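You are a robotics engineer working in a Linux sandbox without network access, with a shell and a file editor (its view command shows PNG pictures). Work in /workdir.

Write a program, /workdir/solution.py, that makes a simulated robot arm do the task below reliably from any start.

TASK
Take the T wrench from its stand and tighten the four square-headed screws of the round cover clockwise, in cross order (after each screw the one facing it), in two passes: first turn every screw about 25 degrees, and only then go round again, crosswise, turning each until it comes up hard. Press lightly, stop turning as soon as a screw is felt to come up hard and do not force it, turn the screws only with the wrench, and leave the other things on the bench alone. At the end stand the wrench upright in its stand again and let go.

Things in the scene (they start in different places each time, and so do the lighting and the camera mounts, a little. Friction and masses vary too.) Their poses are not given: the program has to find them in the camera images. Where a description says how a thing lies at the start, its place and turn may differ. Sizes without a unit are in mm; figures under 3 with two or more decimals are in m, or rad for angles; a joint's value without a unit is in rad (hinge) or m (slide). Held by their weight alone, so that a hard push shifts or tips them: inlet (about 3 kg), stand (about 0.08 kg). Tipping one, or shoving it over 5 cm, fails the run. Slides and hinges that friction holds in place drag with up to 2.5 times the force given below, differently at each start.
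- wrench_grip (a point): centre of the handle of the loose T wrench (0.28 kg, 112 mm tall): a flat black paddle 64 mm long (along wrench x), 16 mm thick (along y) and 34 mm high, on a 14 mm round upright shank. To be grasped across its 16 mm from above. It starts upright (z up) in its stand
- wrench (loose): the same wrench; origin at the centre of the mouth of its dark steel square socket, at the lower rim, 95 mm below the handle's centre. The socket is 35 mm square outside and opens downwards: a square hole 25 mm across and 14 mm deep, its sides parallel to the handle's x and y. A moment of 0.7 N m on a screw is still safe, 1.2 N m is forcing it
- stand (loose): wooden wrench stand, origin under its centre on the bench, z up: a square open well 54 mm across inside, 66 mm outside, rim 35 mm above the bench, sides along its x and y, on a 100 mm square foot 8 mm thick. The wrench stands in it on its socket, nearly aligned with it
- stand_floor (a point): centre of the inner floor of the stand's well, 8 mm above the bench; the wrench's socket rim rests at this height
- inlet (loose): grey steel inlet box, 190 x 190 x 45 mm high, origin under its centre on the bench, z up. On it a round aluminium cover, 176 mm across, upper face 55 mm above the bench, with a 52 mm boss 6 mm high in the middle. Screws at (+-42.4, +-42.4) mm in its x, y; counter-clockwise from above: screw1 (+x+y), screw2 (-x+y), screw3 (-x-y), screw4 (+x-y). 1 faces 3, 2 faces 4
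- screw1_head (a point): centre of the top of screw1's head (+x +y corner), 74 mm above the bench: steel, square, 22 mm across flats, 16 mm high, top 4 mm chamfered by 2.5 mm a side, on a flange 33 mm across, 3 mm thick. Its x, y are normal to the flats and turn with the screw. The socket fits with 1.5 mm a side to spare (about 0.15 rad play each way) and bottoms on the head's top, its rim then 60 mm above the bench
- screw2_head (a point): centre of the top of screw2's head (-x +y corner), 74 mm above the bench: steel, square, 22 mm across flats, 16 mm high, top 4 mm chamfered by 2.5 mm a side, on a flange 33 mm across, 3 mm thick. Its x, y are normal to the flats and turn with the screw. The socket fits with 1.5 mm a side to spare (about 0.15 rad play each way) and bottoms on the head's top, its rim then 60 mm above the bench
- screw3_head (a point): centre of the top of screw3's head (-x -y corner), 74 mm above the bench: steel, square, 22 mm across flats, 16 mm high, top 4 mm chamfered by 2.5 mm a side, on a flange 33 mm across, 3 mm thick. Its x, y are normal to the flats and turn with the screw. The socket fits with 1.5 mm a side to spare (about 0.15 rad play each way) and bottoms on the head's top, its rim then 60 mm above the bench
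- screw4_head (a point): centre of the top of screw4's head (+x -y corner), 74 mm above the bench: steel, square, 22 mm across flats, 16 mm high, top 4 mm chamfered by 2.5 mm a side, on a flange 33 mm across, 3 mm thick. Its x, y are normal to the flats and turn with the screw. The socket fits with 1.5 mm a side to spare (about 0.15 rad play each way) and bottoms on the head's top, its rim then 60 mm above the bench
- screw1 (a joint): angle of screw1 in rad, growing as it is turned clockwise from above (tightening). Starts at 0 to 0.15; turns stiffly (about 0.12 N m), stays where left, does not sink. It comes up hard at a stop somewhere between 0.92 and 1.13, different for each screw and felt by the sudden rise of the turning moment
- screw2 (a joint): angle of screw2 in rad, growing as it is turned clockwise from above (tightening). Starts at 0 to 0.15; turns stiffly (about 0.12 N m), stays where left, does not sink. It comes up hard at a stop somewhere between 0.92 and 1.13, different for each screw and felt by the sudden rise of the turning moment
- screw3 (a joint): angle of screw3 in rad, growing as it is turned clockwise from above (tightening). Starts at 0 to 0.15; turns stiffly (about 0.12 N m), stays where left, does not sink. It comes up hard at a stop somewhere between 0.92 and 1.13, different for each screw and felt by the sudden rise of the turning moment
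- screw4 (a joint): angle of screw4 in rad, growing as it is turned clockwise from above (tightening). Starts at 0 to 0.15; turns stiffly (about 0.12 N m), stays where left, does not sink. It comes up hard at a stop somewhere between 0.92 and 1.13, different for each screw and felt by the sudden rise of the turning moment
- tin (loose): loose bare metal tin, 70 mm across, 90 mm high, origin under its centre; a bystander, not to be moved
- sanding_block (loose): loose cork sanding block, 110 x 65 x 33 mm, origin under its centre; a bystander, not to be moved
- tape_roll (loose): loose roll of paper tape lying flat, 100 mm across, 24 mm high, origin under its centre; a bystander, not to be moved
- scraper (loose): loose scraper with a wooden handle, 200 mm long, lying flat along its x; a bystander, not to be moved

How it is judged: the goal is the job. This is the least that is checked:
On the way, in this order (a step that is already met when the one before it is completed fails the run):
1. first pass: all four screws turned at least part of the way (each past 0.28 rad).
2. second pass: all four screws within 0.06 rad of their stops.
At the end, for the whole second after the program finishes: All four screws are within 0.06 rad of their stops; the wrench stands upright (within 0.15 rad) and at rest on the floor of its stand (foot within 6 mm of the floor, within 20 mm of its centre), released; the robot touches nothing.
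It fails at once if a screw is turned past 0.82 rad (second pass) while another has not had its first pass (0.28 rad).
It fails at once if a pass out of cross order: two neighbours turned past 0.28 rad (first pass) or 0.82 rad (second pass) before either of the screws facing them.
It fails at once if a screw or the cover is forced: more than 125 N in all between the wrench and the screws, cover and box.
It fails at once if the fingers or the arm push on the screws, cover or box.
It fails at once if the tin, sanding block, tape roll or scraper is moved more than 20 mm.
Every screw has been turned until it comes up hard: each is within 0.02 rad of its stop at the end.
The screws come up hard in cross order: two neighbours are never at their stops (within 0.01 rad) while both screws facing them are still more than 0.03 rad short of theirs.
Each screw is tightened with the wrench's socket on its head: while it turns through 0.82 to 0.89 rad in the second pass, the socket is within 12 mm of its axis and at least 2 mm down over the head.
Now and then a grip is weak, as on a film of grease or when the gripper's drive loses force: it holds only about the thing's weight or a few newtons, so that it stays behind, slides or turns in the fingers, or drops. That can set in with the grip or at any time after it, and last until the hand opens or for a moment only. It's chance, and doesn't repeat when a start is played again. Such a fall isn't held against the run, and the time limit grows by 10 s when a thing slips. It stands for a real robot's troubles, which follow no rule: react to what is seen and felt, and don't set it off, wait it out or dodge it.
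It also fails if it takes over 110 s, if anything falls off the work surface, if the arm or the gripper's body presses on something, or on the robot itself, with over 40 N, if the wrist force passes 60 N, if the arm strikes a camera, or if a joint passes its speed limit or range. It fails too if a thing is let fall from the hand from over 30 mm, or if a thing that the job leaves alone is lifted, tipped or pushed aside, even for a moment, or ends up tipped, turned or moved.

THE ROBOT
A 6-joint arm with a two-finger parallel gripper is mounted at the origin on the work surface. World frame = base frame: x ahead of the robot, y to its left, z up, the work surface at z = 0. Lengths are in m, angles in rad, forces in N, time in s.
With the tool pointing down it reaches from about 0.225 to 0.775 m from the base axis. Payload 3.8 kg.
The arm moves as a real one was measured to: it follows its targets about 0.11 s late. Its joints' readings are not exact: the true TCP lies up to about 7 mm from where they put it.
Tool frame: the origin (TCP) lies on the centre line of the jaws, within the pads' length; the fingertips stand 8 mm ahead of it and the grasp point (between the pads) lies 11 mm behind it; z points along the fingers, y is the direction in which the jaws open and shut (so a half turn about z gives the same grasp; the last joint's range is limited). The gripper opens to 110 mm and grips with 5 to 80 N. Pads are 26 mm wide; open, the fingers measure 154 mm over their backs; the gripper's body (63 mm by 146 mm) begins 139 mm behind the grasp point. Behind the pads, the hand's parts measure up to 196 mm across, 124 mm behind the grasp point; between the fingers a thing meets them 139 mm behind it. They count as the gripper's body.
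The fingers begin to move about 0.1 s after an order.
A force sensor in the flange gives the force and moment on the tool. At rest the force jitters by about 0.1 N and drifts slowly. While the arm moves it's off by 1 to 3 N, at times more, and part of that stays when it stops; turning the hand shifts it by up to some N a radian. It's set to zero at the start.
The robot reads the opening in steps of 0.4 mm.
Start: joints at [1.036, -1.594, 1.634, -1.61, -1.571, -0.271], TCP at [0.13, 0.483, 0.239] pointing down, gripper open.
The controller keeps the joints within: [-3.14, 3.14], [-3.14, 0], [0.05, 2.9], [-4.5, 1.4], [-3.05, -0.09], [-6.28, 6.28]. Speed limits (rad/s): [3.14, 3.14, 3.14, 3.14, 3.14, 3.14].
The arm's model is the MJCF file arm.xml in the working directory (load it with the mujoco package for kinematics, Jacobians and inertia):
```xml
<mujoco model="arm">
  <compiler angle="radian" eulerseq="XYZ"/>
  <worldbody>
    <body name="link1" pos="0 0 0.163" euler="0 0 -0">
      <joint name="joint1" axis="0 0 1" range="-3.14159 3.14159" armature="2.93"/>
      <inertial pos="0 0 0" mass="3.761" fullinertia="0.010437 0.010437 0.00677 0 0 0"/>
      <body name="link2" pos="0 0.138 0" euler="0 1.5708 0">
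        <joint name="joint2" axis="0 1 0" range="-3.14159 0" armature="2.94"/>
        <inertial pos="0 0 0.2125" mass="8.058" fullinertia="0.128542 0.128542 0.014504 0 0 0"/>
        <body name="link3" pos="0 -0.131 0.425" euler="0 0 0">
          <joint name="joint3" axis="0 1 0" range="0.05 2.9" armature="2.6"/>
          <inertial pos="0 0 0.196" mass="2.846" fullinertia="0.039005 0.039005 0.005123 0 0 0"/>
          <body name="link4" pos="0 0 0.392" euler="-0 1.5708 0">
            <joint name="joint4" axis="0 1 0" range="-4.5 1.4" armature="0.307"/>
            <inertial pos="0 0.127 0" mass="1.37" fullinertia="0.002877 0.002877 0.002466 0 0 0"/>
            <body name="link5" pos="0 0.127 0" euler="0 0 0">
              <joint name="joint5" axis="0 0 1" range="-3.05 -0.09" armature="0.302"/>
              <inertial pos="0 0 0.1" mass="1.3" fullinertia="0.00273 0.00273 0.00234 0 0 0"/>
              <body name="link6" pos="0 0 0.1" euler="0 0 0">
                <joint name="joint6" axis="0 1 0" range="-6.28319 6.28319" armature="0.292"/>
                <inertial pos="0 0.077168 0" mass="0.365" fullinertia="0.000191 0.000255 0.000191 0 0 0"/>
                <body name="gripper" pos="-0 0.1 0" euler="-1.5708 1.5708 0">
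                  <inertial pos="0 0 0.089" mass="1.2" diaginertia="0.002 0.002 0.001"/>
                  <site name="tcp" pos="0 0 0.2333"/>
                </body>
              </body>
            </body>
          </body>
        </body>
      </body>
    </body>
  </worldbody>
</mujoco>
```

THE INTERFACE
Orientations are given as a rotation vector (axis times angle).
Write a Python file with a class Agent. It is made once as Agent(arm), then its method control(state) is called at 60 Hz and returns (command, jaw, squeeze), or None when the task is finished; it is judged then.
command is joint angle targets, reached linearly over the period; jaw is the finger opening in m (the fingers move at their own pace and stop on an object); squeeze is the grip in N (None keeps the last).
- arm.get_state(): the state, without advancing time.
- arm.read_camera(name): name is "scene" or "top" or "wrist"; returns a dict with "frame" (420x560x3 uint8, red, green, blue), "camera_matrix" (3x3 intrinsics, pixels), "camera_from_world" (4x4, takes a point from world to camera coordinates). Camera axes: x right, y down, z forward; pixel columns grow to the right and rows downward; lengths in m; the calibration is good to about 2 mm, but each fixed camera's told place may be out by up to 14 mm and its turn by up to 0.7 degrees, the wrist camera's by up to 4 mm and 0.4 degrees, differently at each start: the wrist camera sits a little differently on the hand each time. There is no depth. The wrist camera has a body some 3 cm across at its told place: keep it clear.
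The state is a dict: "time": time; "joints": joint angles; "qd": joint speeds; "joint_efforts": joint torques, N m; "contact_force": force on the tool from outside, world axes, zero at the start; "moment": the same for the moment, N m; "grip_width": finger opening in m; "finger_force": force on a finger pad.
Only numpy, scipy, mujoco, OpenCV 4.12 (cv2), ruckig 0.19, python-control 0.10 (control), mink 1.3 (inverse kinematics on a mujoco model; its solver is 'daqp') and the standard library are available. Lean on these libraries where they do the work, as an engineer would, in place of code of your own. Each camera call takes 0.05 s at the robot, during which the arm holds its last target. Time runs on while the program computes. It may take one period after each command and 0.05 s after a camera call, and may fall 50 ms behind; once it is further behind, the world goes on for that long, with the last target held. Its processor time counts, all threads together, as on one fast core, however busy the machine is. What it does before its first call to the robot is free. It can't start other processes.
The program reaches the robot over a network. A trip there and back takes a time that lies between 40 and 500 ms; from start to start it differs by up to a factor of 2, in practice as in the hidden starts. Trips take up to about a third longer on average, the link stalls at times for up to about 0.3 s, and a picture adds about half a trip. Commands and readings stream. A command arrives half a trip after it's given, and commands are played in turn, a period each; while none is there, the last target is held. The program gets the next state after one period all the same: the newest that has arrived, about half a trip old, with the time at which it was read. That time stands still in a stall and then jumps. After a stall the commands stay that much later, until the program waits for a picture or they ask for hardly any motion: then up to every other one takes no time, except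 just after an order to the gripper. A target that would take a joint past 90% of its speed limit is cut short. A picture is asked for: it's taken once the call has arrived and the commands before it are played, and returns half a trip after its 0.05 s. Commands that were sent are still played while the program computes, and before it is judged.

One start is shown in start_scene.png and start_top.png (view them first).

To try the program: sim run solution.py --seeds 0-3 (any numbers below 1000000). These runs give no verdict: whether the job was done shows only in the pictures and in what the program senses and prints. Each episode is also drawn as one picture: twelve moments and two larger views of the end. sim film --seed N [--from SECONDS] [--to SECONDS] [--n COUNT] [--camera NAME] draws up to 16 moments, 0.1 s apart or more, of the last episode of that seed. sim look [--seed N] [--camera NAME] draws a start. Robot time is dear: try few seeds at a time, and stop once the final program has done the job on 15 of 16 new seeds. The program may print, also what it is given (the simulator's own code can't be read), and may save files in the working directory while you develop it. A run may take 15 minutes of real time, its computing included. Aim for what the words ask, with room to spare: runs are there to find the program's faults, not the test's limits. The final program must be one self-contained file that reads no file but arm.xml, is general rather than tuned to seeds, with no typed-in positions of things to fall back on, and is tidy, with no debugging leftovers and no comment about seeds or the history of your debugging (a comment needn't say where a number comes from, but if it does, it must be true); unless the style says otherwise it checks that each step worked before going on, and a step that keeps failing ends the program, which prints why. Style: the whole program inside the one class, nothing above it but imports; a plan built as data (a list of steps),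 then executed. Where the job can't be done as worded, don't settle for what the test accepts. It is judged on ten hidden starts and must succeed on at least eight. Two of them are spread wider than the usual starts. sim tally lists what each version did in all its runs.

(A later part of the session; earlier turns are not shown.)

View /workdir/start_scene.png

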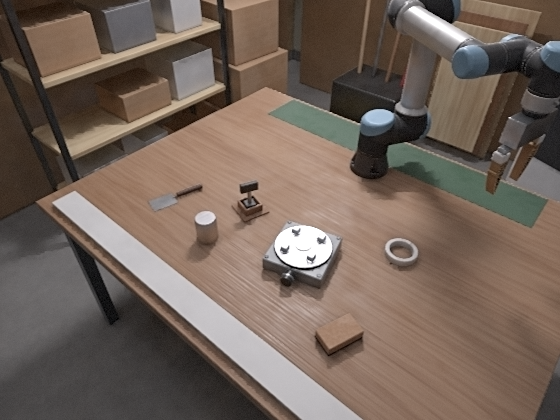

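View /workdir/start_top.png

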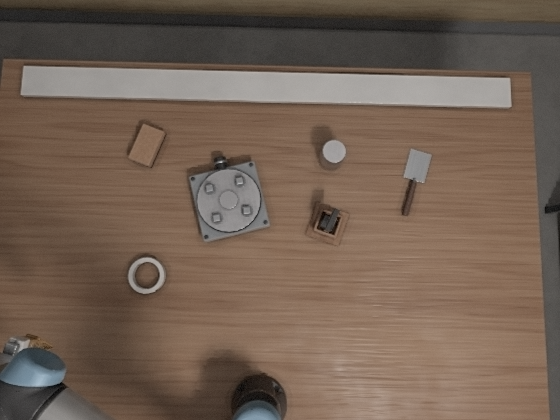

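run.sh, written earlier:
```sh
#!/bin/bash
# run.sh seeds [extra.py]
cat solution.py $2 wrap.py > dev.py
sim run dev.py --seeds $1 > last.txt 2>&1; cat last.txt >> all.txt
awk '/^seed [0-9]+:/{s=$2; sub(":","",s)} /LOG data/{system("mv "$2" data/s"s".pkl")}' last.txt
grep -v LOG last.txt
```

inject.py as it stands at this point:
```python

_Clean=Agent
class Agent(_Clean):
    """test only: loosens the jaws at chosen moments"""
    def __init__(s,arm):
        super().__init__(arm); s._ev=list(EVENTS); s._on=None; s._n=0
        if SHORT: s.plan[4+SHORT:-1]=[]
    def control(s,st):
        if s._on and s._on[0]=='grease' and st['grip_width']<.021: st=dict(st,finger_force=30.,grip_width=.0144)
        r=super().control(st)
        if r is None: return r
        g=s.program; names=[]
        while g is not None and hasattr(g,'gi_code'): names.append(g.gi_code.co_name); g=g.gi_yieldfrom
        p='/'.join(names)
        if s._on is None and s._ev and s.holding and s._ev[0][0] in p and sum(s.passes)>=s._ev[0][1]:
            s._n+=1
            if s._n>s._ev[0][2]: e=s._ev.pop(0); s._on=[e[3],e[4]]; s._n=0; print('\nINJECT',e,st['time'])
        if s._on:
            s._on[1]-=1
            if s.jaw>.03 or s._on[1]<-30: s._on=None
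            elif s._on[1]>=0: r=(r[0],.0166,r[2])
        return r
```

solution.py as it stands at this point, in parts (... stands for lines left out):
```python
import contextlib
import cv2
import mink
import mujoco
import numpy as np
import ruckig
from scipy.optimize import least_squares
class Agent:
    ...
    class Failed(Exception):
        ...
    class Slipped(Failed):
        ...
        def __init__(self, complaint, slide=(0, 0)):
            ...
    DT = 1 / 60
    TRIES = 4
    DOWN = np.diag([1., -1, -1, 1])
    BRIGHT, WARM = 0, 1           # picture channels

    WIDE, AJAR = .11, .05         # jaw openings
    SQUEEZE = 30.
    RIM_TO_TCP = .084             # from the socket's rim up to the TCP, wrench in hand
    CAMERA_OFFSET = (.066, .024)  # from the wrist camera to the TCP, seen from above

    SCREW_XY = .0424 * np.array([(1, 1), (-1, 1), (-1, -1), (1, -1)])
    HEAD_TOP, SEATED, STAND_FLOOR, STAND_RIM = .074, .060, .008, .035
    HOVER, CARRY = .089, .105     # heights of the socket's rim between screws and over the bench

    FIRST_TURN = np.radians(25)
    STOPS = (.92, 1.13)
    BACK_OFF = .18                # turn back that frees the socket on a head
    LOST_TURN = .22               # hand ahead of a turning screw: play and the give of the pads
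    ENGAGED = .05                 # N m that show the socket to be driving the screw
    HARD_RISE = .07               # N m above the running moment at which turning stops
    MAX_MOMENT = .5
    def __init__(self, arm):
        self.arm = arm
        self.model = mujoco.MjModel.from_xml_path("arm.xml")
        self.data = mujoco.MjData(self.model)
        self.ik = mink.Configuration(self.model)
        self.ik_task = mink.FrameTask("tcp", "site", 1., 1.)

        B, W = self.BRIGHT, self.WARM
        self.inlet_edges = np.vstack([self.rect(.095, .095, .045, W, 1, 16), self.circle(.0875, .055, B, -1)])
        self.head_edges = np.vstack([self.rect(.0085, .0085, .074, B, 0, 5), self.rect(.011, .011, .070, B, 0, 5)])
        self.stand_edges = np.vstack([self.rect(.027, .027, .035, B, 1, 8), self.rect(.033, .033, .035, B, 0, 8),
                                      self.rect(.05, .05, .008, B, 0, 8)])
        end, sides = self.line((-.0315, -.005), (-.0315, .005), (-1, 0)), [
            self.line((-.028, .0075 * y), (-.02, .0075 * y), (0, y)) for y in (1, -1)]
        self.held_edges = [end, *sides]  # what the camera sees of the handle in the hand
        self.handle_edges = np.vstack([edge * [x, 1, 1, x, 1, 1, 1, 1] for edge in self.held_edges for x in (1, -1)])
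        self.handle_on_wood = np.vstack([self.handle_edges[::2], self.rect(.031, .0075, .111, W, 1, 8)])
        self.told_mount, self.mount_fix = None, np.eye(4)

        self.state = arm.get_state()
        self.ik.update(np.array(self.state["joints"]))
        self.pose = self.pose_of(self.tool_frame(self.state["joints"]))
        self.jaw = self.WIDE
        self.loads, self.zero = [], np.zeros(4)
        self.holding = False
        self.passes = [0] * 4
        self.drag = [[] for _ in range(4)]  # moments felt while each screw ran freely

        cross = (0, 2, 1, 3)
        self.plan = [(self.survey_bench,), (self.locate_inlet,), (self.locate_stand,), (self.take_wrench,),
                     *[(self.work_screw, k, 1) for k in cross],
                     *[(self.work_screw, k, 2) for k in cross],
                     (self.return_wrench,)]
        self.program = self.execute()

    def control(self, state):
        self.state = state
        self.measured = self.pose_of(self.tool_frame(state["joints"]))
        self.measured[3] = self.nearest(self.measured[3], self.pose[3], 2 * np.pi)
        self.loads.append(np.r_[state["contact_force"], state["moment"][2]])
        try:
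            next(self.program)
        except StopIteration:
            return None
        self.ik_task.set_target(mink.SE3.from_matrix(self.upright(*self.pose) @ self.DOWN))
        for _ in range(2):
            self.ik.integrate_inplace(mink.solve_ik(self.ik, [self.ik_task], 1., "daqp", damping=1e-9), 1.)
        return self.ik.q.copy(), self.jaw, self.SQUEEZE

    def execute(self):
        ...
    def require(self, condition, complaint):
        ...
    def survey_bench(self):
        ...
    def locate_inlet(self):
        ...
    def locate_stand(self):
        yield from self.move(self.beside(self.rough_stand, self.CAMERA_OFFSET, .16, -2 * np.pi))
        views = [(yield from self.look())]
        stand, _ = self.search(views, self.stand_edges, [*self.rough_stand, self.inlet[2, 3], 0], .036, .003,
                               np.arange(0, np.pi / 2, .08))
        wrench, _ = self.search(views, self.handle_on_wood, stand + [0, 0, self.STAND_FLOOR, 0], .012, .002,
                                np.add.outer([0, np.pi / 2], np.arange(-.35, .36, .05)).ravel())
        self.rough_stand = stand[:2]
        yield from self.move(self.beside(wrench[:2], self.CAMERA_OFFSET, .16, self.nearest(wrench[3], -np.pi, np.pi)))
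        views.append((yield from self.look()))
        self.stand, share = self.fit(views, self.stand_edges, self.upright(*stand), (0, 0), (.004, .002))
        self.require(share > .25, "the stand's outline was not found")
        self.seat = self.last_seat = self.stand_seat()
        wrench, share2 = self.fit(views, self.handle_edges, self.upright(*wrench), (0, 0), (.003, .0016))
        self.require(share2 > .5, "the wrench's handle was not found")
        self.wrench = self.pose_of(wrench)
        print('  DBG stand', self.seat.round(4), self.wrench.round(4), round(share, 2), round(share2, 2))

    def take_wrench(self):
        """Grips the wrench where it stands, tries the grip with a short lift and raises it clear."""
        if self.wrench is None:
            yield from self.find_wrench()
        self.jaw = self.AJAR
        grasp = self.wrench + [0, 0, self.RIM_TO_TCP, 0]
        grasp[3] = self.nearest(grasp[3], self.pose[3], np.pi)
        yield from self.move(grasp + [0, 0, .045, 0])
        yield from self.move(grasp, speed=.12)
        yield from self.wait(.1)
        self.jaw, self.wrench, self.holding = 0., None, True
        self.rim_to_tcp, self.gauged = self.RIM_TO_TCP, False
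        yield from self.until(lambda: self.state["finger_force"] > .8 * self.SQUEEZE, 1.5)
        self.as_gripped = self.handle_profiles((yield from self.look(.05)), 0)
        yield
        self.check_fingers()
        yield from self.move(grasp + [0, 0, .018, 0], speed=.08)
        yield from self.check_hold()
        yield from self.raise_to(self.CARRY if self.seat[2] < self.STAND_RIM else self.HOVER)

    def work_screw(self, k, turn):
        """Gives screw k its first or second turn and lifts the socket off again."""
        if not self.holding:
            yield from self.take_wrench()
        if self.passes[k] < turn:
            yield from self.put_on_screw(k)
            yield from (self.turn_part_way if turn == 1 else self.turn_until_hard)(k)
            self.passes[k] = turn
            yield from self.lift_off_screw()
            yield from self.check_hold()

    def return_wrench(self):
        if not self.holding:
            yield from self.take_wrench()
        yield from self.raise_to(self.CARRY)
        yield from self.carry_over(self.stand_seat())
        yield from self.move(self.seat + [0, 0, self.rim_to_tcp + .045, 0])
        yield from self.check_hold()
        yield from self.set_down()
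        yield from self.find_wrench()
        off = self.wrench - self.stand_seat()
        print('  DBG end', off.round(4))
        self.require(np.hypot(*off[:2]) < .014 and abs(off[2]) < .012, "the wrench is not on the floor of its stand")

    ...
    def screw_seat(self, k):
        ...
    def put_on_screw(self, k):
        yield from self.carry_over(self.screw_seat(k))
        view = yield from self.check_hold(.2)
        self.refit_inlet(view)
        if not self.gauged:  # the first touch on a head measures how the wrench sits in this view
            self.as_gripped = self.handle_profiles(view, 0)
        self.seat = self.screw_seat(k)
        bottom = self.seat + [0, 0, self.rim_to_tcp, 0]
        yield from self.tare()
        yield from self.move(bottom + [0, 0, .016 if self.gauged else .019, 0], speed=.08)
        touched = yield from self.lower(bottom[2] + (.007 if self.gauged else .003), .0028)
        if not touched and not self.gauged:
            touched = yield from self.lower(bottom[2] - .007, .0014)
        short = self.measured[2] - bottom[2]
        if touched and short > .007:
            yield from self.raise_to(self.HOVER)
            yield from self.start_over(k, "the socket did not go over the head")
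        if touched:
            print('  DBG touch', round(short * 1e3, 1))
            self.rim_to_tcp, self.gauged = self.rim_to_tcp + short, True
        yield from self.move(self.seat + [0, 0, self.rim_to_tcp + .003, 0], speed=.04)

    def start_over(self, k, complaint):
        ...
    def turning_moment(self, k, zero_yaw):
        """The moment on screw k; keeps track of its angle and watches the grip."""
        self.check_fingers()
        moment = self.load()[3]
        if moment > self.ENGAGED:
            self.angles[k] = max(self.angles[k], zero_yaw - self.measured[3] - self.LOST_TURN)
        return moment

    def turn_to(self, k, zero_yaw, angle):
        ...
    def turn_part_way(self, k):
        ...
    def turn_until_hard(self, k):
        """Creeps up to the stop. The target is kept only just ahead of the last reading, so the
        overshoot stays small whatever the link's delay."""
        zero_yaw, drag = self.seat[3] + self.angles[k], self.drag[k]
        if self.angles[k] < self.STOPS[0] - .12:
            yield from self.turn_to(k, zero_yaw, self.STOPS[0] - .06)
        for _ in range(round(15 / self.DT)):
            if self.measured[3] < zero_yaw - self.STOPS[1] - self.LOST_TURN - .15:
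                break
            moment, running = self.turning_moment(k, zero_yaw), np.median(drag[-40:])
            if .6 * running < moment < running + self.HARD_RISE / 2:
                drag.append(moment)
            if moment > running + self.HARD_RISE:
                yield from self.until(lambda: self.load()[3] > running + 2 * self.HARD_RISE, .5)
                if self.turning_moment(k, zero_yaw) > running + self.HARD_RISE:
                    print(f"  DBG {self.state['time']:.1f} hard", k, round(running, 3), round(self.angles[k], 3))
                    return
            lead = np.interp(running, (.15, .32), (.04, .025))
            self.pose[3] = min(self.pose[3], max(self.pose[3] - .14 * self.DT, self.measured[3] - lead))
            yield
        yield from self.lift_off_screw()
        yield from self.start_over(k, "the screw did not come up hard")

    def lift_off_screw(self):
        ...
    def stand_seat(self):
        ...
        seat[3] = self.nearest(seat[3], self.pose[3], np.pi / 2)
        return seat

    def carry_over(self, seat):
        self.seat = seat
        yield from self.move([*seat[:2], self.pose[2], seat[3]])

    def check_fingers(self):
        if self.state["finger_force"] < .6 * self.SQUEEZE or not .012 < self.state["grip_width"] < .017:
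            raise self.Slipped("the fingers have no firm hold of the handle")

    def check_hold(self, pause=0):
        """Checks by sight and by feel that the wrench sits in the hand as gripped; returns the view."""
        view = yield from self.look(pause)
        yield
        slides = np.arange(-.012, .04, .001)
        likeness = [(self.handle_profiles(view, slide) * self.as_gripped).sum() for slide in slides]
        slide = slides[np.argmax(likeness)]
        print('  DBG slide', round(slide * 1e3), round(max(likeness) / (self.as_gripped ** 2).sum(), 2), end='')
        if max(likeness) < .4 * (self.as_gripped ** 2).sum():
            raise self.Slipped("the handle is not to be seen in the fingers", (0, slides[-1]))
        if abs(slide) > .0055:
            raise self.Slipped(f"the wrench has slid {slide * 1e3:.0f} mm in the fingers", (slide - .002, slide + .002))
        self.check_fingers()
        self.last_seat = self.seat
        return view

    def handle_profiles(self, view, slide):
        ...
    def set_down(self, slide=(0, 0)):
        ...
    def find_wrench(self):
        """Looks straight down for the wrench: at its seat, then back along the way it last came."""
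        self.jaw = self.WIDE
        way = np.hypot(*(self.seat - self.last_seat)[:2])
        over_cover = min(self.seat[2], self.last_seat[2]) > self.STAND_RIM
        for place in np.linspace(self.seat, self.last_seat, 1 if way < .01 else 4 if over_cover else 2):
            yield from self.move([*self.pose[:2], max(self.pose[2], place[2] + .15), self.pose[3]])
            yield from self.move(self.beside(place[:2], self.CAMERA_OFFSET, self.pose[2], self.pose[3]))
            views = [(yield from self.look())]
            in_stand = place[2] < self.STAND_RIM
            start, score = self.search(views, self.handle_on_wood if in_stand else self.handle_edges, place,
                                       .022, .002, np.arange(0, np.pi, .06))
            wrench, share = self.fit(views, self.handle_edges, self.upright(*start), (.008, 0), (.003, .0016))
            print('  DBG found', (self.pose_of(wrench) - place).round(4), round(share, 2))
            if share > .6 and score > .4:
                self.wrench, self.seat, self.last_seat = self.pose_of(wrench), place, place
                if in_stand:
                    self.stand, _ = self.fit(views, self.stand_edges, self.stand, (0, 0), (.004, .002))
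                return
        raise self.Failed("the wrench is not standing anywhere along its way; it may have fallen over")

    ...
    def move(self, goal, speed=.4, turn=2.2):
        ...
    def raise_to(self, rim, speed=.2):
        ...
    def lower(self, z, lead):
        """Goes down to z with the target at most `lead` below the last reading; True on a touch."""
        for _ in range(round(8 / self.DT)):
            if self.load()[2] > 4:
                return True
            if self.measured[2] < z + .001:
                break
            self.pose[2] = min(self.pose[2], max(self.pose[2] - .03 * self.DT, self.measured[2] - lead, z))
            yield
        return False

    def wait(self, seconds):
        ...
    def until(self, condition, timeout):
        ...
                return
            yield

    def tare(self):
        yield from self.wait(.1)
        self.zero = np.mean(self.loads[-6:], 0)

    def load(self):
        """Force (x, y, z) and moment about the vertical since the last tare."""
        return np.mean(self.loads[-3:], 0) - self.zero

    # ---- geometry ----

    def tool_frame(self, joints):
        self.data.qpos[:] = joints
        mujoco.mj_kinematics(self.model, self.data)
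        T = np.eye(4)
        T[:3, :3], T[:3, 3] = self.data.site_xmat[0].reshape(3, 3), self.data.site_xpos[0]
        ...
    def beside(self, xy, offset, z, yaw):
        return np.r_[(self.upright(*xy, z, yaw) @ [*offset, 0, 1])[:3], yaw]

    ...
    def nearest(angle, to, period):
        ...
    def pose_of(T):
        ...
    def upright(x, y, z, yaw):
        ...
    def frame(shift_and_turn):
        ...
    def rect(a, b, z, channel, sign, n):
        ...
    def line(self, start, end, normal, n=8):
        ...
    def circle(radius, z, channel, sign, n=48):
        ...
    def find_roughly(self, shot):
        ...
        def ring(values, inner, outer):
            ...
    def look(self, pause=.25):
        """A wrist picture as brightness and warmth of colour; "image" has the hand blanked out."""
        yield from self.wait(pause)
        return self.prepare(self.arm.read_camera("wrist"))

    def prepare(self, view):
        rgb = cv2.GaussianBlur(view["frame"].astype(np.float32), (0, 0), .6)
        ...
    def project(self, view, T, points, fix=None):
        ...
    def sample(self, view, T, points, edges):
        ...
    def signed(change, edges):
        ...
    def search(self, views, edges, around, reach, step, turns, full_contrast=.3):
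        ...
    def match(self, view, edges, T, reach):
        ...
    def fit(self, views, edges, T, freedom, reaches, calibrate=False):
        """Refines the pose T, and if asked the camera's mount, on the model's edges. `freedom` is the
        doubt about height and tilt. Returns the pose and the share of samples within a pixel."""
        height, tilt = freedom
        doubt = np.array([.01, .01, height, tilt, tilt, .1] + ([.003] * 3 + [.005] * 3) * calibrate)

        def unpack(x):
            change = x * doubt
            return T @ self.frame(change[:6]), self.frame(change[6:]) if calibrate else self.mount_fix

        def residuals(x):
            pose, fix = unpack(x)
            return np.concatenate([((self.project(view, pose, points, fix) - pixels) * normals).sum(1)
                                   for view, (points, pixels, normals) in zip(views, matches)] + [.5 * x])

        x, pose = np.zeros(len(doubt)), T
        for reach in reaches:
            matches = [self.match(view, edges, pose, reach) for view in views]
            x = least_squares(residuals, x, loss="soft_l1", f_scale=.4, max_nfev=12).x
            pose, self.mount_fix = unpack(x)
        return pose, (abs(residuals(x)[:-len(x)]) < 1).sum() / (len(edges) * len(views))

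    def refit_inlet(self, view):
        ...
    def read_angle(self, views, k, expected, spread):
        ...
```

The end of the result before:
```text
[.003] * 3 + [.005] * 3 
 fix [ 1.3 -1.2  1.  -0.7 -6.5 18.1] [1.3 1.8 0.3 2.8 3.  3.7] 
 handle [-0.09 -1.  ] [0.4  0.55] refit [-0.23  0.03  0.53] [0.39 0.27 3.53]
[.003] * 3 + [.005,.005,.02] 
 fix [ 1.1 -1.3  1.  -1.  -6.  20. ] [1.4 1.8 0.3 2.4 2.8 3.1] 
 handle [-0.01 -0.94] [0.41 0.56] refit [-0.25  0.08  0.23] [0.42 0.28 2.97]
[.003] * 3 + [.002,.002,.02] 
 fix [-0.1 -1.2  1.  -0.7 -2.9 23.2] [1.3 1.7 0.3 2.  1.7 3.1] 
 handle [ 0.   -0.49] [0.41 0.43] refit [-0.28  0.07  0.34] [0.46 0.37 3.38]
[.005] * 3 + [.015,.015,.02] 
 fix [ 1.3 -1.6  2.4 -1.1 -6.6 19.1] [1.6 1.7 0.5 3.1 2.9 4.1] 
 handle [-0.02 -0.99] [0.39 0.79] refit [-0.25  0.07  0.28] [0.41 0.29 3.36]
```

```bash
cd /workdir; python - <<'E'
import re
exec(open('/workdir/ed.py').read())
s=''.join(l for l in s.splitlines(True) if 'DBG' not in l)
rep("([.003] * 3 + [.005] * 3) * calibrate","[.003, .003, .003, .003, .003, .02] * calibrate")
rep("    TRIES = 4","    TRIES = 5")
# sensor drift
rep("self.loads, self.zero = [], np.zeros(4)","self.loads, self.headings = [], []\n        self.zero, self.drift = np.zeros(2), np.zeros((3, 2))")
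rep('''        self.loads.append(np.r_[state["contact_force"], state["moment"][2]])
''','''        self.headings.append([1, np.cos(self.measured[3]), np.sin(self.measured[3])])
        self.loads.append([state["contact_force"][2], state["moment"][2]] - self.headings[-1] @ self.drift)
''')
block("    def load(self)","    # ---- geometry",'''    def push(self):
        """Upward force on the tool since the last tare."""
        return np.mean(self.loads[-3:], 0)[0] - self.zero[0]

    def moment(self):
        """Moment resisting a clockwise turn since the last tare."""
        return np.mean(self.loads[-3:], 0)[1] - self.zero[1]

''')
s=s.replace("self.load()[3]","self.moment()").replace("self.load()[2]","self.push()")
rep('''(self.locate_stand,), (self.take_wrench,),
''','''(self.locate_stand,),
                     (self.learn_sensor_drift,), (self.take_wrench,),
''')
block("        self.stand, share = self.fit(views, self.stand_edges, self.upright(*stand)","        if self.wrench is None:",'''        self.stand, share = self.fit(views, self.stand_edges, self.upright(*stand), (0, 0), (.004, .002))
        self.require(share > .25, "the stand's outline was not found")
        self.seat = self.last_seat = self.stand_seat()
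        wrench, _ = self.search(views, self.handle_on_wood, wrench, .006, .001, np.arange(-.2, .21, .025))
        wrench, share = self.fit(views, self.handle_edges, self.upright(*wrench), (.002, 0), (.0024, .0016))
        self.require(share > .45, "the wrench's handle was not found")
        self.wrench = self.pose_of(wrench)
        self.wrench[2] = self.seat[2]

    def learn_sensor_drift(self):
        """The force sensor's offset swings with the hand's yaw; the moves so far have shown how."""
        self.drift = np.linalg.lstsq(self.headings, self.loads, rcond=None)[0]
        yield

    def take_wrench(self):
        """Makes sure that the wrench is in the hand, and upright in it."""
        if not self.holding:
            yield from self.grip_wrench()
        if self.askew:  # let go on the flat boss of the cover, it rights itself
            yield from self.carry_over(np.r_[(self.inlet @ [0, 0, self.BOSS_TOP, 1])[:3], self.pose[3]])
            yield from self.check_hold()
            yield from self.set_down()
            yield from self.grip_wrench()

@@WORK@@    def grip_wrench(self):
        """Grips the wrench where it stands, tries the grip with a short lift and raises it clear."""
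''')
i=s.index("@@WORK@@"); j=s.index("    def work_screw"); grip=s[i+8:j]; s=s[:i]+s[j:]
rep("    def check_fingers",grip+"    def check_fingers")
s=s.replace("        if not self.holding:\n            yield from self.take_wrench()\n","        yield from self.take_wrench()\n")
rep("        self.holding = False\n        self.passes","        self.holding = self.askew = False\n        self.passes")
rep("HEAD_TOP, SEATED, STAND_FLOOR, STAND_RIM = .074, .060, .008, .035","HEAD_TOP, SEATED, BOSS_TOP = .074, .060, .061\n    STAND_FLOOR, STAND_RIM = .008, .035")
rep('''            yield from self.start_over(k, "the socket did not go''','''            self.askew = True
            yield from self.start_over(k, "the socket did not go''')
block("            if share > .6 and score > .4:","        raise self.Failed(\"the wrench is not standing",'''            if (share > .6 and score > .4) if in_stand else (share > .8 and score > .65):
                self.wrench, self.seat, self.last_seat = self.pose_of(wrench), place, place
                if in_stand:
                    self.stand, _ = self.fit(views, self.stand_edges, self.stand, (0, 0), (.004, .002))
                on_box = np.linalg.solve(self.inlet, wrench[:, 3])[:2]
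                on_screw = np.linalg.norm(on_box - self.SCREW_XY, axis=1).min() < .004
                self.askew = not (in_stand or on_screw or np.hypot(*on_box) < .015)
                return
''')
rep("self.rim_to_tcp, self.gauged = self.RIM_TO_TCP, False","self.rim_to_tcp, self.sunk, self.gauged = self.RIM_TO_TCP, 0., False")
rep("        self.last_seat = self.seat\n        return view","        self.last_seat, self.sunk = self.seat, max(slide, 0.)\n        return view")
rep("            self.as_gripped = self.handle_profiles(view, 0)","            self.as_gripped, self.sunk = self.handle_profiles(view, 0), 0.")
rep("bottom = self.seat + [0, 0, self.rim_to_tcp, 0]","bottom = self.seat + [0, 0, self.rim_to_tcp + self.sunk, 0]")
rep("self.seat + [0, 0, self.rim_to_tcp + .003, 0]","self.seat + [0, 0, self.rim_to_tcp + self.sunk + .003, 0]")
rep("self.drag = [[] for _ in range(4)]","self.drag = [[.12] for _ in range(4)]")
rep('''                if self.turning_moment(k, zero_yaw) > running + self.HARD_RISE:
''','''                if self.turning_moment(k, zero_yaw) > running + self.HARD_RISE:
                    print(f"{self.state['time']:.1f} s: a screw came up hard at about {self.angles[k]:.2f} rad, "
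                          f"its moment rising from {running:.2f} to {self.moment():.2f} N m.")
''')
rep('''        return np.r_[(self.upright(*xy, z, yaw) @ [*offset, 0, 1])[:3], yaw]
''','''        """A viewing pose: `offset` from xy in the hand's own directions, kept within easy reach."""
        place = (self.upright(*xy, z, yaw) @ [*offset, 0, 1])[:2]
        radius = np.hypot(*place)
        return np.r_[place * np.clip(radius, .25, .76) / radius, z, yaw]
''')
rep('''        return self.prepare(self.arm.read_camera("wrist"))

    def prepare(self, view):
''','''        return self.prepare(self.arm.read_camera("wrist"))

    def prepare(self, view):
''')
save()
E
cat solution.py | sed -n 1,400p
```

```bash
cd /workdir; echo "EVENTS=[('put_on_screw/carry_over',1,8,'grease',9999)]; SHORT=2" > e3.py; cat inject.py >> e3.py; sed -i 's/s.plan\[4+SHORT/s.plan[5+SHORT/' e3.py inject.py; ./run.sh 24 e3.py; ./run.sh 23; python audit.py 23
```

```text
import contextlib

import cv2
import mink
import mujoco
import numpy as np
import ruckig
from scipy.optimize import least_squares


class Agent:
    """Tightens the cover's four screws with the T wrench: crosswise, in two passes.

    The plan is a list of steps. Each step is a generator that yields once per control period
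    and steers `self.pose`, the commanded (x, y, z, yaw) of the downward-pointing TCP.
    """

    class Failed(Exception):
        """A step's check did not pass."""

    class Slipped(Failed):
        """The wrench is no longer held as it was gripped; `slide` bounds how far it has sunk."""

        def __init__(self, complaint, slide=(0, 0)):
            super().__init__(complaint)
            self.slide = slide

    DT = 1 / 60
    TRIES = 5
    DOWN = np.diag([1., -1, -1, 1])
    BRIGHT, WARM = 0, 1           # picture channels

    WIDE, AJAR = .11, .05         # jaw openings
    SQUEEZE = 30.
    RIM_TO_TCP = .084             # from the socket's rim up to the TCP, wrench in hand
    CAMERA_OFFSET = (.066, .024)  # from the wrist camera to the TCP, seen from above

    SCREW_XY = .0424 * np.array([(1, 1), (-1, 1), (-1, -1), (1, -1)])
    HEAD_TOP, SEATED, BOSS_TOP = .074, .060, .061
    STAND_FLOOR, STAND_RIM = .008, .035
    HOVER, CARRY = .089, .105     # heights of the socket's rim between screws and over the bench

    FIRST_TURN = np.radians(25)
    STOPS = (.92, 1.13)
    BACK_OFF = .18                # turn back that frees the socket on a head
    LOST_TURN = .22               # hand ahead of a turning screw: play and the give of the pads
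    ENGAGED = .05                 # N m that show the socket to be driving the screw
    HARD_RISE = .07               # N m above the running moment at which turning stops
    MAX_MOMENT = .5

    def __init__(self, arm):
        self.arm = arm
        self.model = mujoco.MjModel.from_xml_path("arm.xml")
        self.data = mujoco.MjData(self.model)
        self.ik = mink.Configuration(self.model)
        self.ik_task = mink.FrameTask("tcp", "site", 1., 1.)

        B, W = self.BRIGHT, self.WARM
        self.inlet_edges = np.vstack([self.rect(.095, .095, .045, W, 1, 16), self.circle(.0875, .055, B, -1)])
        self.head_edges = np.vstack([self.rect(.0085, .0085, .074, B, 0, 5), self.rect(.011, .011, .070, B, 0, 5)])
        self.stand_edges = np.vstack([self.rect(.027, .027, .035, B, 1, 8), self.rect(.033, .033, .035, B, 0, 8),
                                      self.rect(.05, .05, .008, B, 0, 8)])
        end, sides = self.line((-.0315, -.005), (-.0315, .005), (-1, 0)), [
            self.line((-.028, .0075 * y), (-.02, .0075 * y), (0, y)) for y in (1, -1)]
        self.held_edges = [end, *sides]  # what the camera sees of the handle in the hand
        self.handle_edges = np.vstack([edge * [x, 1, 1, x, 1, 1, 1, 1] for edge in self.held_edges for x in (1, -1)])
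        self.handle_on_wood = np.vstack([self.handle_edges[::2], self.rect(.031, .0075, .111, W, 1, 8)])
        self.told_mount, self.mount_fix = None, np.eye(4)

        self.state = arm.get_state()
        self.ik.update(np.array(self.state["joints"]))
        self.pose = self.pose_of(self.tool_frame(self.state["joints"]))
        self.jaw = self.WIDE
        self.loads, self.headings = [], []
        self.zero, self.drift = np.zeros(2), np.zeros((3, 2))
        self.holding = self.askew = False
        self.passes = [0] * 4
        self.drag = [[.12] for _ in range(4)]  # moments felt while each screw ran freely

        cross = (0, 2, 1, 3)
        self.plan = [(self.survey_bench,), (self.locate_inlet,), (self.locate_stand,),
                     (self.learn_sensor_drift,), (self.take_wrench,),
                     *[(self.work_screw, k, 1) for k in cross],
                     *[(self.work_screw, k, 2) for k in cross],
                     (self.return_wrench,)]
        self.program = self.execute()

    def control(self, state):
        self.state = state
        self.measured = self.pose_of(self.tool_frame(state["joints"]))
        self.measured[3] = self.nearest(self.measured[3], self.pose[3], 2 * np.pi)
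        self.headings.append([1, np.cos(self.measured[3]), np.sin(self.measured[3])])
        self.loads.append([state["contact_force"][2], state["moment"][2]] - self.headings[-1] @ self.drift)
        try:
            next(self.program)
        except StopIteration:
            return None
        self.ik_task.set_target(mink.SE3.from_matrix(self.upright(*self.pose) @ self.DOWN))
        for _ in range(2):
            self.ik.integrate_inplace(mink.solve_ik(self.ik, [self.ik_task], 1., "daqp", damping=1e-9), 1.)
        return self.ik.q.copy(), self.jaw, self.SQUEEZE

    def execute(self):
        for step, *args in self.plan:
            for _ in range(self.TRIES):
                try:
                    yield from step(*args)
                    break
                except self.Failed as why:
                    print(f"{self.state['time']:.1f} s, {step.__name__}{tuple(args)}: {why}")
                    if isinstance(why, self.Slipped):
                        yield from self.set_down(why.slide)
            else:
                print(f"Giving up: {step.__name__} failed {self.TRIES} times.")
                if self.holding:
                    with contextlib.suppress(self.Failed):
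                        yield from self.return_wrench()
                return
        print("Done: all four screws came up hard and the wrench is back in its stand.")

    def require(self, condition, complaint):
        if not condition:
            raise self.Failed(complaint)

    # ---- steps of the plan ----

    def survey_bench(self):
        yield
        self.rough_inlet, self.rough_stand = self.find_roughly(self.arm.read_camera("top"))

    def locate_inlet(self):
        """Fits the box and the wrist camera's mount to three views, then reads the screws' angles."""
        views = []
        for yaw, offset, z in ((-np.pi / 2, (.05, .015), .145), (-np.pi, (0, .015), .19),
                               (-3 * np.pi / 2, (.05, .015), .145)):
            yield from self.move(self.beside(self.rough_inlet, offset, z, yaw))
            views.append((yield from self.look()))
        self.mount_fix = np.eye(4)
        start, _ = self.search(views, self.inlet_edges[::2], [*self.rough_inlet, 0, 0], .036, .004,
                               np.arange(0, np.pi / 2, .06))
        self.inlet, share = self.fit(views, self.inlet_edges, self.upright(*start), (.005, .005),
                                     (.008, .004, .002), calibrate=True)
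        self.require(share > .5, "the inlet's outline was not found")
        self.rough_stand = self.rough_stand + self.inlet[:2, 3] - self.rough_inlet
        self.rough_inlet = self.inlet[:2, 3]
        self.angles = [np.clip(self.read_angle(views, k, .075, .15), 0, .15) for k in range(4)]
        self.first_goals = [angle + self.FIRST_TURN for angle in self.angles]

    def locate_stand(self):
        yield from self.move(self.beside(self.rough_stand, self.CAMERA_OFFSET, .16, -2 * np.pi))
        views = [(yield from self.look())]
        stand, _ = self.search(views, self.stand_edges, [*self.rough_stand, self.inlet[2, 3], 0], .036, .003,
                               np.arange(0, np.pi / 2, .08))
        wrench, _ = self.search(views, self.handle_on_wood, stand + [0, 0, self.STAND_FLOOR, 0], .012, .002,
                                np.add.outer([0, np.pi / 2], np.arange(-.35, .36, .05)).ravel())
        self.rough_stand = stand[:2]
        yield from self.move(self.beside(wrench[:2], self.CAMERA_OFFSET, .16, self.nearest(wrench[3], -np.pi, np.pi)))
        views.append((yield from self.look()))
        self.stand, share = self.fit(views, self.stand_edges, self.upright(*stand), (0, 0), (.004, .002))
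        self.require(share > .25, "the stand's outline was not found")
        self.seat = self.last_seat = self.stand_seat()
        wrench, _ = self.search(views, self.handle_on_wood, wrench, .006, .001, np.arange(-.2, .21, .025))
        wrench, share = self.fit(views, self.handle_edges, self.upright(*wrench), (.002, 0), (.0024, .0016))
        self.require(share > .45, "the wrench's handle was not found")
        self.wrench = self.pose_of(wrench)
        self.wrench[2] = self.seat[2]

    def learn_sensor_drift(self):
        """The force sensor's offset swings with the hand's yaw; the moves so far have shown how."""
        self.drift = np.linalg.lstsq(self.headings, self.loads, rcond=None)[0]
        yield

    def take_wrench(self):
        """Makes sure that the wrench is in the hand, and upright in it."""
        if not self.holding:
            yield from self.grip_wrench()
        if self.askew:  # let go on the flat boss of the cover, it rights itself
            yield from self.carry_over(np.r_[(self.inlet @ [0, 0, self.BOSS_TOP, 1])[:3], self.pose[3]])
            yield from self.check_hold()
            yield from self.set_down()
            yield from self.grip_wrench()

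    def work_screw(self, k, turn):
        """Gives screw k its first or second turn and lifts the socket off again."""
        yield from self.take_wrench()
        if self.passes[k] < turn:
            yield from self.put_on_screw(k)
            yield from (self.turn_part_way if turn == 1 else self.turn_until_hard)(k)
            self.passes[k] = turn
            yield from self.lift_off_screw()
            yield from self.check_hold()

    def return_wrench(self):
        yield from self.take_wrench()
        yield from self.raise_to(self.CARRY)
        yield from self.carry_over(self.stand_seat())
        yield from self.move(self.seat + [0, 0, self.rim_to_tcp + .045, 0])
        yield from self.check_hold()
        yield from self.set_down()
        yield from self.find_wrench()
        off = self.wrench - self.stand_seat()
        self.require(np.hypot(*off[:2]) < .014 and abs(off[2]) < .012, "the wrench is not on the floor of its stand")

    # ---- at a screw ----

    def screw_seat(self, k):
        """Pose of the socket when it is bottomed on screw k and square with the head."""
        place = (self.inlet @ [*self.SCREW_XY[k], self.SEATED, 1])[:3]
        return np.r_[place, self.nearest(self.pose_of(self.inlet)[3] - self.angles[k], self.pose[3], np.pi / 2)]

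    def put_on_screw(self, k):
        yield from self.carry_over(self.screw_seat(k))
        view = yield from self.check_hold(.2)
        self.refit_inlet(view)
        if not self.gauged:  # the first touch on a head measures how the wrench sits in this view
            self.as_gripped, self.sunk = self.handle_profiles(view, 0), 0.
        self.seat = self.screw_seat(k)
        bottom = self.seat + [0, 0, self.rim_to_tcp + self.sunk, 0]
        yield from self.tare()
        yield from self.move(bottom + [0, 0, .016 if self.gauged else .019, 0], speed=.08)
        touched = yield from self.lower(bottom[2] + (.007 if self.gauged else .003), .0028)
        if not touched and not self.gauged:
            touched = yield from self.lower(bottom[2] - .007, .0014)
        short = self.measured[2] - bottom[2]
        if touched and short > .007:
            yield from self.raise_to(self.HOVER)
            self.askew = True
            yield from self.start_over(k, "the socket did not go over the head")
        if touched:
            self.rim_to_tcp, self.gauged = self.rim_to_tcp + short, True
        yield from self.move(self.seat + [0, 0, self.rim_to_tcp + self.sunk + .003, 0], speed=.04)

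    def start_over(self, k, complaint):
        """Measures the box's pose and the angle of screw k afresh from straight above, and fails the step."""
        yield from self.check_hold()
        yield from self.move(self.beside(self.seat[:2], self.CAMERA_OFFSET, self.pose[2], self.pose[3]))
        view = yield from self.look()
        self.refit_inlet(view)
        self.angles[k] = self.read_angle([view], k, self.angles[k], .7)
        raise self.Failed(complaint)

    def turning_moment(self, k, zero_yaw):
        """The moment on screw k; keeps track of its angle and watches the grip."""
        self.check_fingers()
        moment = self.moment()
        if moment > self.ENGAGED:
            self.angles[k] = max(self.angles[k], zero_yaw - self.measured[3] - self.LOST_TURN)
        return moment

    def turn_to(self, k, zero_yaw, angle):
        """Turns screw k at an easy pace to an angle short of any stop."""
        goal = [*self.pose[:3], zero_yaw - angle - self.LOST_TURN]
        for motion in (self.move(goal, turn=.7), self.until(lambda: self.measured[3] < goal[3] + .025, 1.5)):
            for _ in motion:
                moment = self.turning_moment(k, zero_yaw)
                if moment > self.MAX_MOMENT:
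                    yield from self.lift_off_screw()
                    yield from self.start_over(k, "the screw binds before its stop")
                if moment > self.ENGAGED:
                    self.drag[k].append(moment)
                yield
        if self.turning_moment(k, zero_yaw) < self.ENGAGED:
            yield from self.lift_off_screw()
            yield from self.start_over(k, "the socket turned without the screw")

    def turn_part_way(self, k):
        if self.angles[k] < self.first_goals[k] - .04:
            yield from self.turn_to(k, self.seat[3] + self.angles[k], self.first_goals[k])
            self.angles[k] = self.first_goals[k]

    def turn_until_hard(self, k):
        """Creeps up to the stop. The target is kept only just ahead of the last reading, so the
        overshoot stays small whatever the link's delay."""
        zero_yaw, drag = self.seat[3] + self.angles[k], self.drag[k]
        if self.angles[k] < self.STOPS[0] - .12:
            yield from self.turn_to(k, zero_yaw, self.STOPS[0] - .06)
        for _ in range(round(15 / self.DT)):
            if self.measured[3] < zero_yaw - self.STOPS[1] - self.LOST_TURN - .15:
                break
            moment, running = self.turning_moment(k, zero_yaw), np.median(drag[-40:])
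            if .6 * running < moment < running + self.HARD_RISE / 2:
                drag.append(moment)
            if moment > running + self.HARD_RISE:
                yield from self.until(lambda: self.moment() > running + 2 * self.HARD_RISE, .5)
                if self.turning_moment(k, zero_yaw) > running + self.HARD_RISE:
                    print(f"{self.state['time']:.1f} s: a screw came up hard at about {self.angles[k]:.2f} rad, "
                          f"its moment rising from {running:.2f} to {self.moment():.2f} N m.")
                    return
            lead = np.interp(running, (.15, .32), (.04, .025))
            self.pose[3] = min(self.pose[3], max(self.pose[3] - .14 * self.DT, self.measured[3] - lead))
            yield
        yield from self.lift_off_screw()
        yield from self.start_over(k, "the screw did not come up hard")

    def lift_off_screw(self):
        yield from self.move(self.pose + [0, 0, 0, self.BACK_OFF])
        yield from self.raise_to(self.HOVER, speed=.1)

    # ---- holding the wrench ----

    def stand_seat(self):
        """Pose of the socket on the floor of the stand."""
        seat = self.pose_of(self.stand) + [0, 0, self.STAND_FLOOR, 0]
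        seat[3] = self.nearest(seat[3], self.pose[3], np.pi / 2)
        return seat

    def carry_over(self, seat):
        self.seat = seat
        yield from self.move([*seat[:2], self.pose[2], seat[3]])

    def grip_wrench(self):
        """Grips the wrench where it stands, tries the grip with a short lift and raises it clear."""
        if self.wrench is None:
            yield from self.find_wrench()
        self.jaw = self.AJAR
        grasp = self.wrench + [0, 0, self.RIM_TO_TCP, 0]
        grasp[3] = self.nearest(grasp[3], self.pose[3], np.pi)
        yield from self.move(grasp + [0, 0, .045, 0])
        yield from self.move(grasp, speed=.12)
        yield from self.wait(.1)
        self.jaw, self.wrench, self.holding = 0., None, True
        self.rim_to_tcp, self.sunk, self.gauged = self.RIM_TO_TCP, 0., False
        yield from self.until(lambda: self.state["finger_force"] > .8 * self.SQUEEZE, 1.5)
        self.as_gripped = self.handle_profiles((yield from self.look(.05)), 0)
        yield
        self.check_fingers()
        yield from self.move(grasp + [0, 0, .018, 0], speed=.08)
        yield from self.check_hold()
        yield from self.raise_to(self.CARRY if self.seat[2] < self.STAND_RIM else self.HOVER)

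    def check_fingers(self):
        if self.state["finger_force"] < .6 * self.SQUEEZE or not .012 < self.state["grip_width"] < .017:
            raise self.Slipped("the fingers have no firm hold of the handle")

    def check_hold(self, pause=0):
        """Checks by sight and by feel that the wrench sits in the hand as gripped; returns the view."""
        view = yield from self.look(pause)
        yield
        slides = np.arange(-.012, .04, .001)
        likeness = [(self.handle_profiles(view, slide) * self.as_gripped).sum() for slide in slides]
        slide = slides[np.argmax(likeness)]
        if max(likeness) < .4 * (self.as_gripped ** 2).sum():
            raise self.Slipped("the handle is not to be seen in the fingers", (0, slides[-1]))
        if abs(slide) > .0055:
            raise self.Slipped(f"the wrench has slid {slide * 1e3:.0f} mm in the fingers", (slide - .002, slide + .002))
        self.check_fingers()
        self.last_seat, self.sunk = self.seat, max(slide, 0.)
        return view

    def handle_profiles(self, view, slide):
        """Rise of brightness across the handle's edges, looked for `slide` further down the fingers."""
        held = view["hand"] @ self.upright(0, 0, -self.RIM_TO_TCP - slide, 0)
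        edges = np.vstack(self.held_edges)
        points = edges[:, :3] + np.arange(-.003, .0031, .0003)[:, None, None] * edges[:, 3:6]
        light = self.sample(dict(view, image=view["whole"]), held, points, edges)
        light = np.log(light.reshape(len(points), len(self.held_edges), -1).mean(2))
        rise = np.clip(light[3:] - light[:-3], 0, None)
        return rise / (np.linalg.norm(rise, axis=0) + .1)

    def set_down(self, slide=(0, 0)):
        """Lowers the wrench onto the seat below it, lets go and draws the fingers off upwards."""
        yield from self.move([*self.pose[:3], self.measured[3]])
        if self.state["grip_width"] > .008:
            in_stand = self.seat[2] < self.STAND_RIM
            resting = self.seat[2] + self.rim_to_tcp
            yield from self.tare()
            clear = resting + slide[1] + (.005 if in_stand else .017)
            yield from self.move([*self.pose[:2], min(self.pose[2], clear), self.pose[3]], speed=.08)
            if (yield from self.lower(resting + slide[0] - .004, .0018 if in_stand else .0028)):
                yield from self.move([*self.pose[:2], self.measured[2], self.pose[3]])
        self.jaw, self.holding = self.AJAR, False
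        yield from self.until(lambda: self.state["grip_width"] > self.AJAR - .015, 2.)
        yield from self.move([*self.pose[:2], max(self.pose[2], self.seat[2] + .15), self.pose[3]])

    def find_wrench(self):
        """Looks straight down for the wrench: at its seat, then back along the way it last came."""
        self.jaw = self.WIDE
        way = np.hypot(*(self.seat - self.last_seat)[:2])
        over_cover = min(self.seat[2], self.last_seat[2]) > self.STAND_RIM
        for place in np.linspace(self.seat, self.last_seat, 1 if way < .01 else 4 if over_cover else 2):
            yield from self.move([*self.pose[:2], max(self.pose[2], place[2] + .15), self.pose[3]])
            yield from self.move(self.beside(place[:2], self.CAMERA_OFFSET, self.pose[2], self.pose[3]))
            views = [(yield from self.look())]
            in_stand = place[2] < self.STAND_RIM
            start, score = self.search(views, self.handle_on_wood if in_stand else self.handle_edges, place,
                                       .022, .002, np.arange(0, np.pi, .06))
            wrench, share = self.fit(views, self.handle_edges, self.upright(*start), (.008, 0), (.003, .0016))
            if (share > .6 and score > .4) if in_stand else (share > .8 and score > .65):
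                self.wrench, self.seat, self.last_seat = self.pose_of(wrench), place, place
                if in_stand:
                    self.stand, _ = self.fit(views, self.stand_edges, self.stand, (0, 0), (.004, .002))
                on_box = np.linalg.solve(self.inlet, wrench[:, 3])[:2]
                on_screw = np.linalg.norm(on_box - self.SCREW_XY, axis=1).min() < .004
                self.askew = not (in_stand or on_screw or np.hypot(*on_box) < .015)
                return
        raise self.Failed("the wrench is not standing anywhere along its way; it may have fallen over")

    # ---- motion and force ----

    def move(self, goal, speed=.4, turn=2.2):
```

```text
seed 24: ran (46.53 s, 0.84 s of it while the program computed)
  peaks (forces smoothed over 0.04 s; joint_speed as a share of its limit): {'wrist_N': 12.34, 'joint_speed': 0.76}
  printed:
    
    INJECT ('put_on_screw/carry_over', 1, 8, 'grease', 9999) 22.8083
    24.0 s, work_screw(2, 1): the wrench has slid 27 mm in the fingers
    29.4 s, work_screw(2, 1): the fingers have no firm hold of the handle
    34.1 s, work_screw(2, 1): the fingers have no firm hold of the handle
    38.8 s, work_screw(2, 1): the fingers have no firm hold of the handle
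    43.7 s, work_screw(2, 1): the fingers have no firm hold of the handle
    Giving up: work_screw failed 5 times.
seed 24 drawn, picture: /workdir/pics/film_21_24.png
1 run
seed 23: ran (79.68 s, 0.57 s of it while the program computed)
  peaks (forces smoothed over 0.04 s; joint_speed as a share of its limit): {'wrist_N': 17.05, 'joint_speed': 0.75}
  printed:
    47.4 s: a screw came up hard at about 1.09 rad, its moment rising from 0.19 to 0.34 N m.
    55.5 s: a screw came up hard at about 1.13 rad, its moment rising from 0.21 to 0.36 N m.
    62.8 s: a screw came up hard at about 1.02 rad, its moment rising from 0.14 to 0.28 N m.
    69.7 s: a screw came up hard at about 0.97 rad, its moment rising from 0.19 to 0.33 N m.
    Done: all four screws came up hard and the wrench is back in its stand.
seed 23 drawn, picture: /workdir/pics/film_22_23.png
1 run
23 peak [0.63 0.58 0.58 0.58] rise [0.26 0.29 0.3  0.27] 0.02>0.51>0.97 0.15>0.57>1.14 0.05>0.51>1.05 0.05>0.48>nan box moved [ 0. -0. -2.]
```

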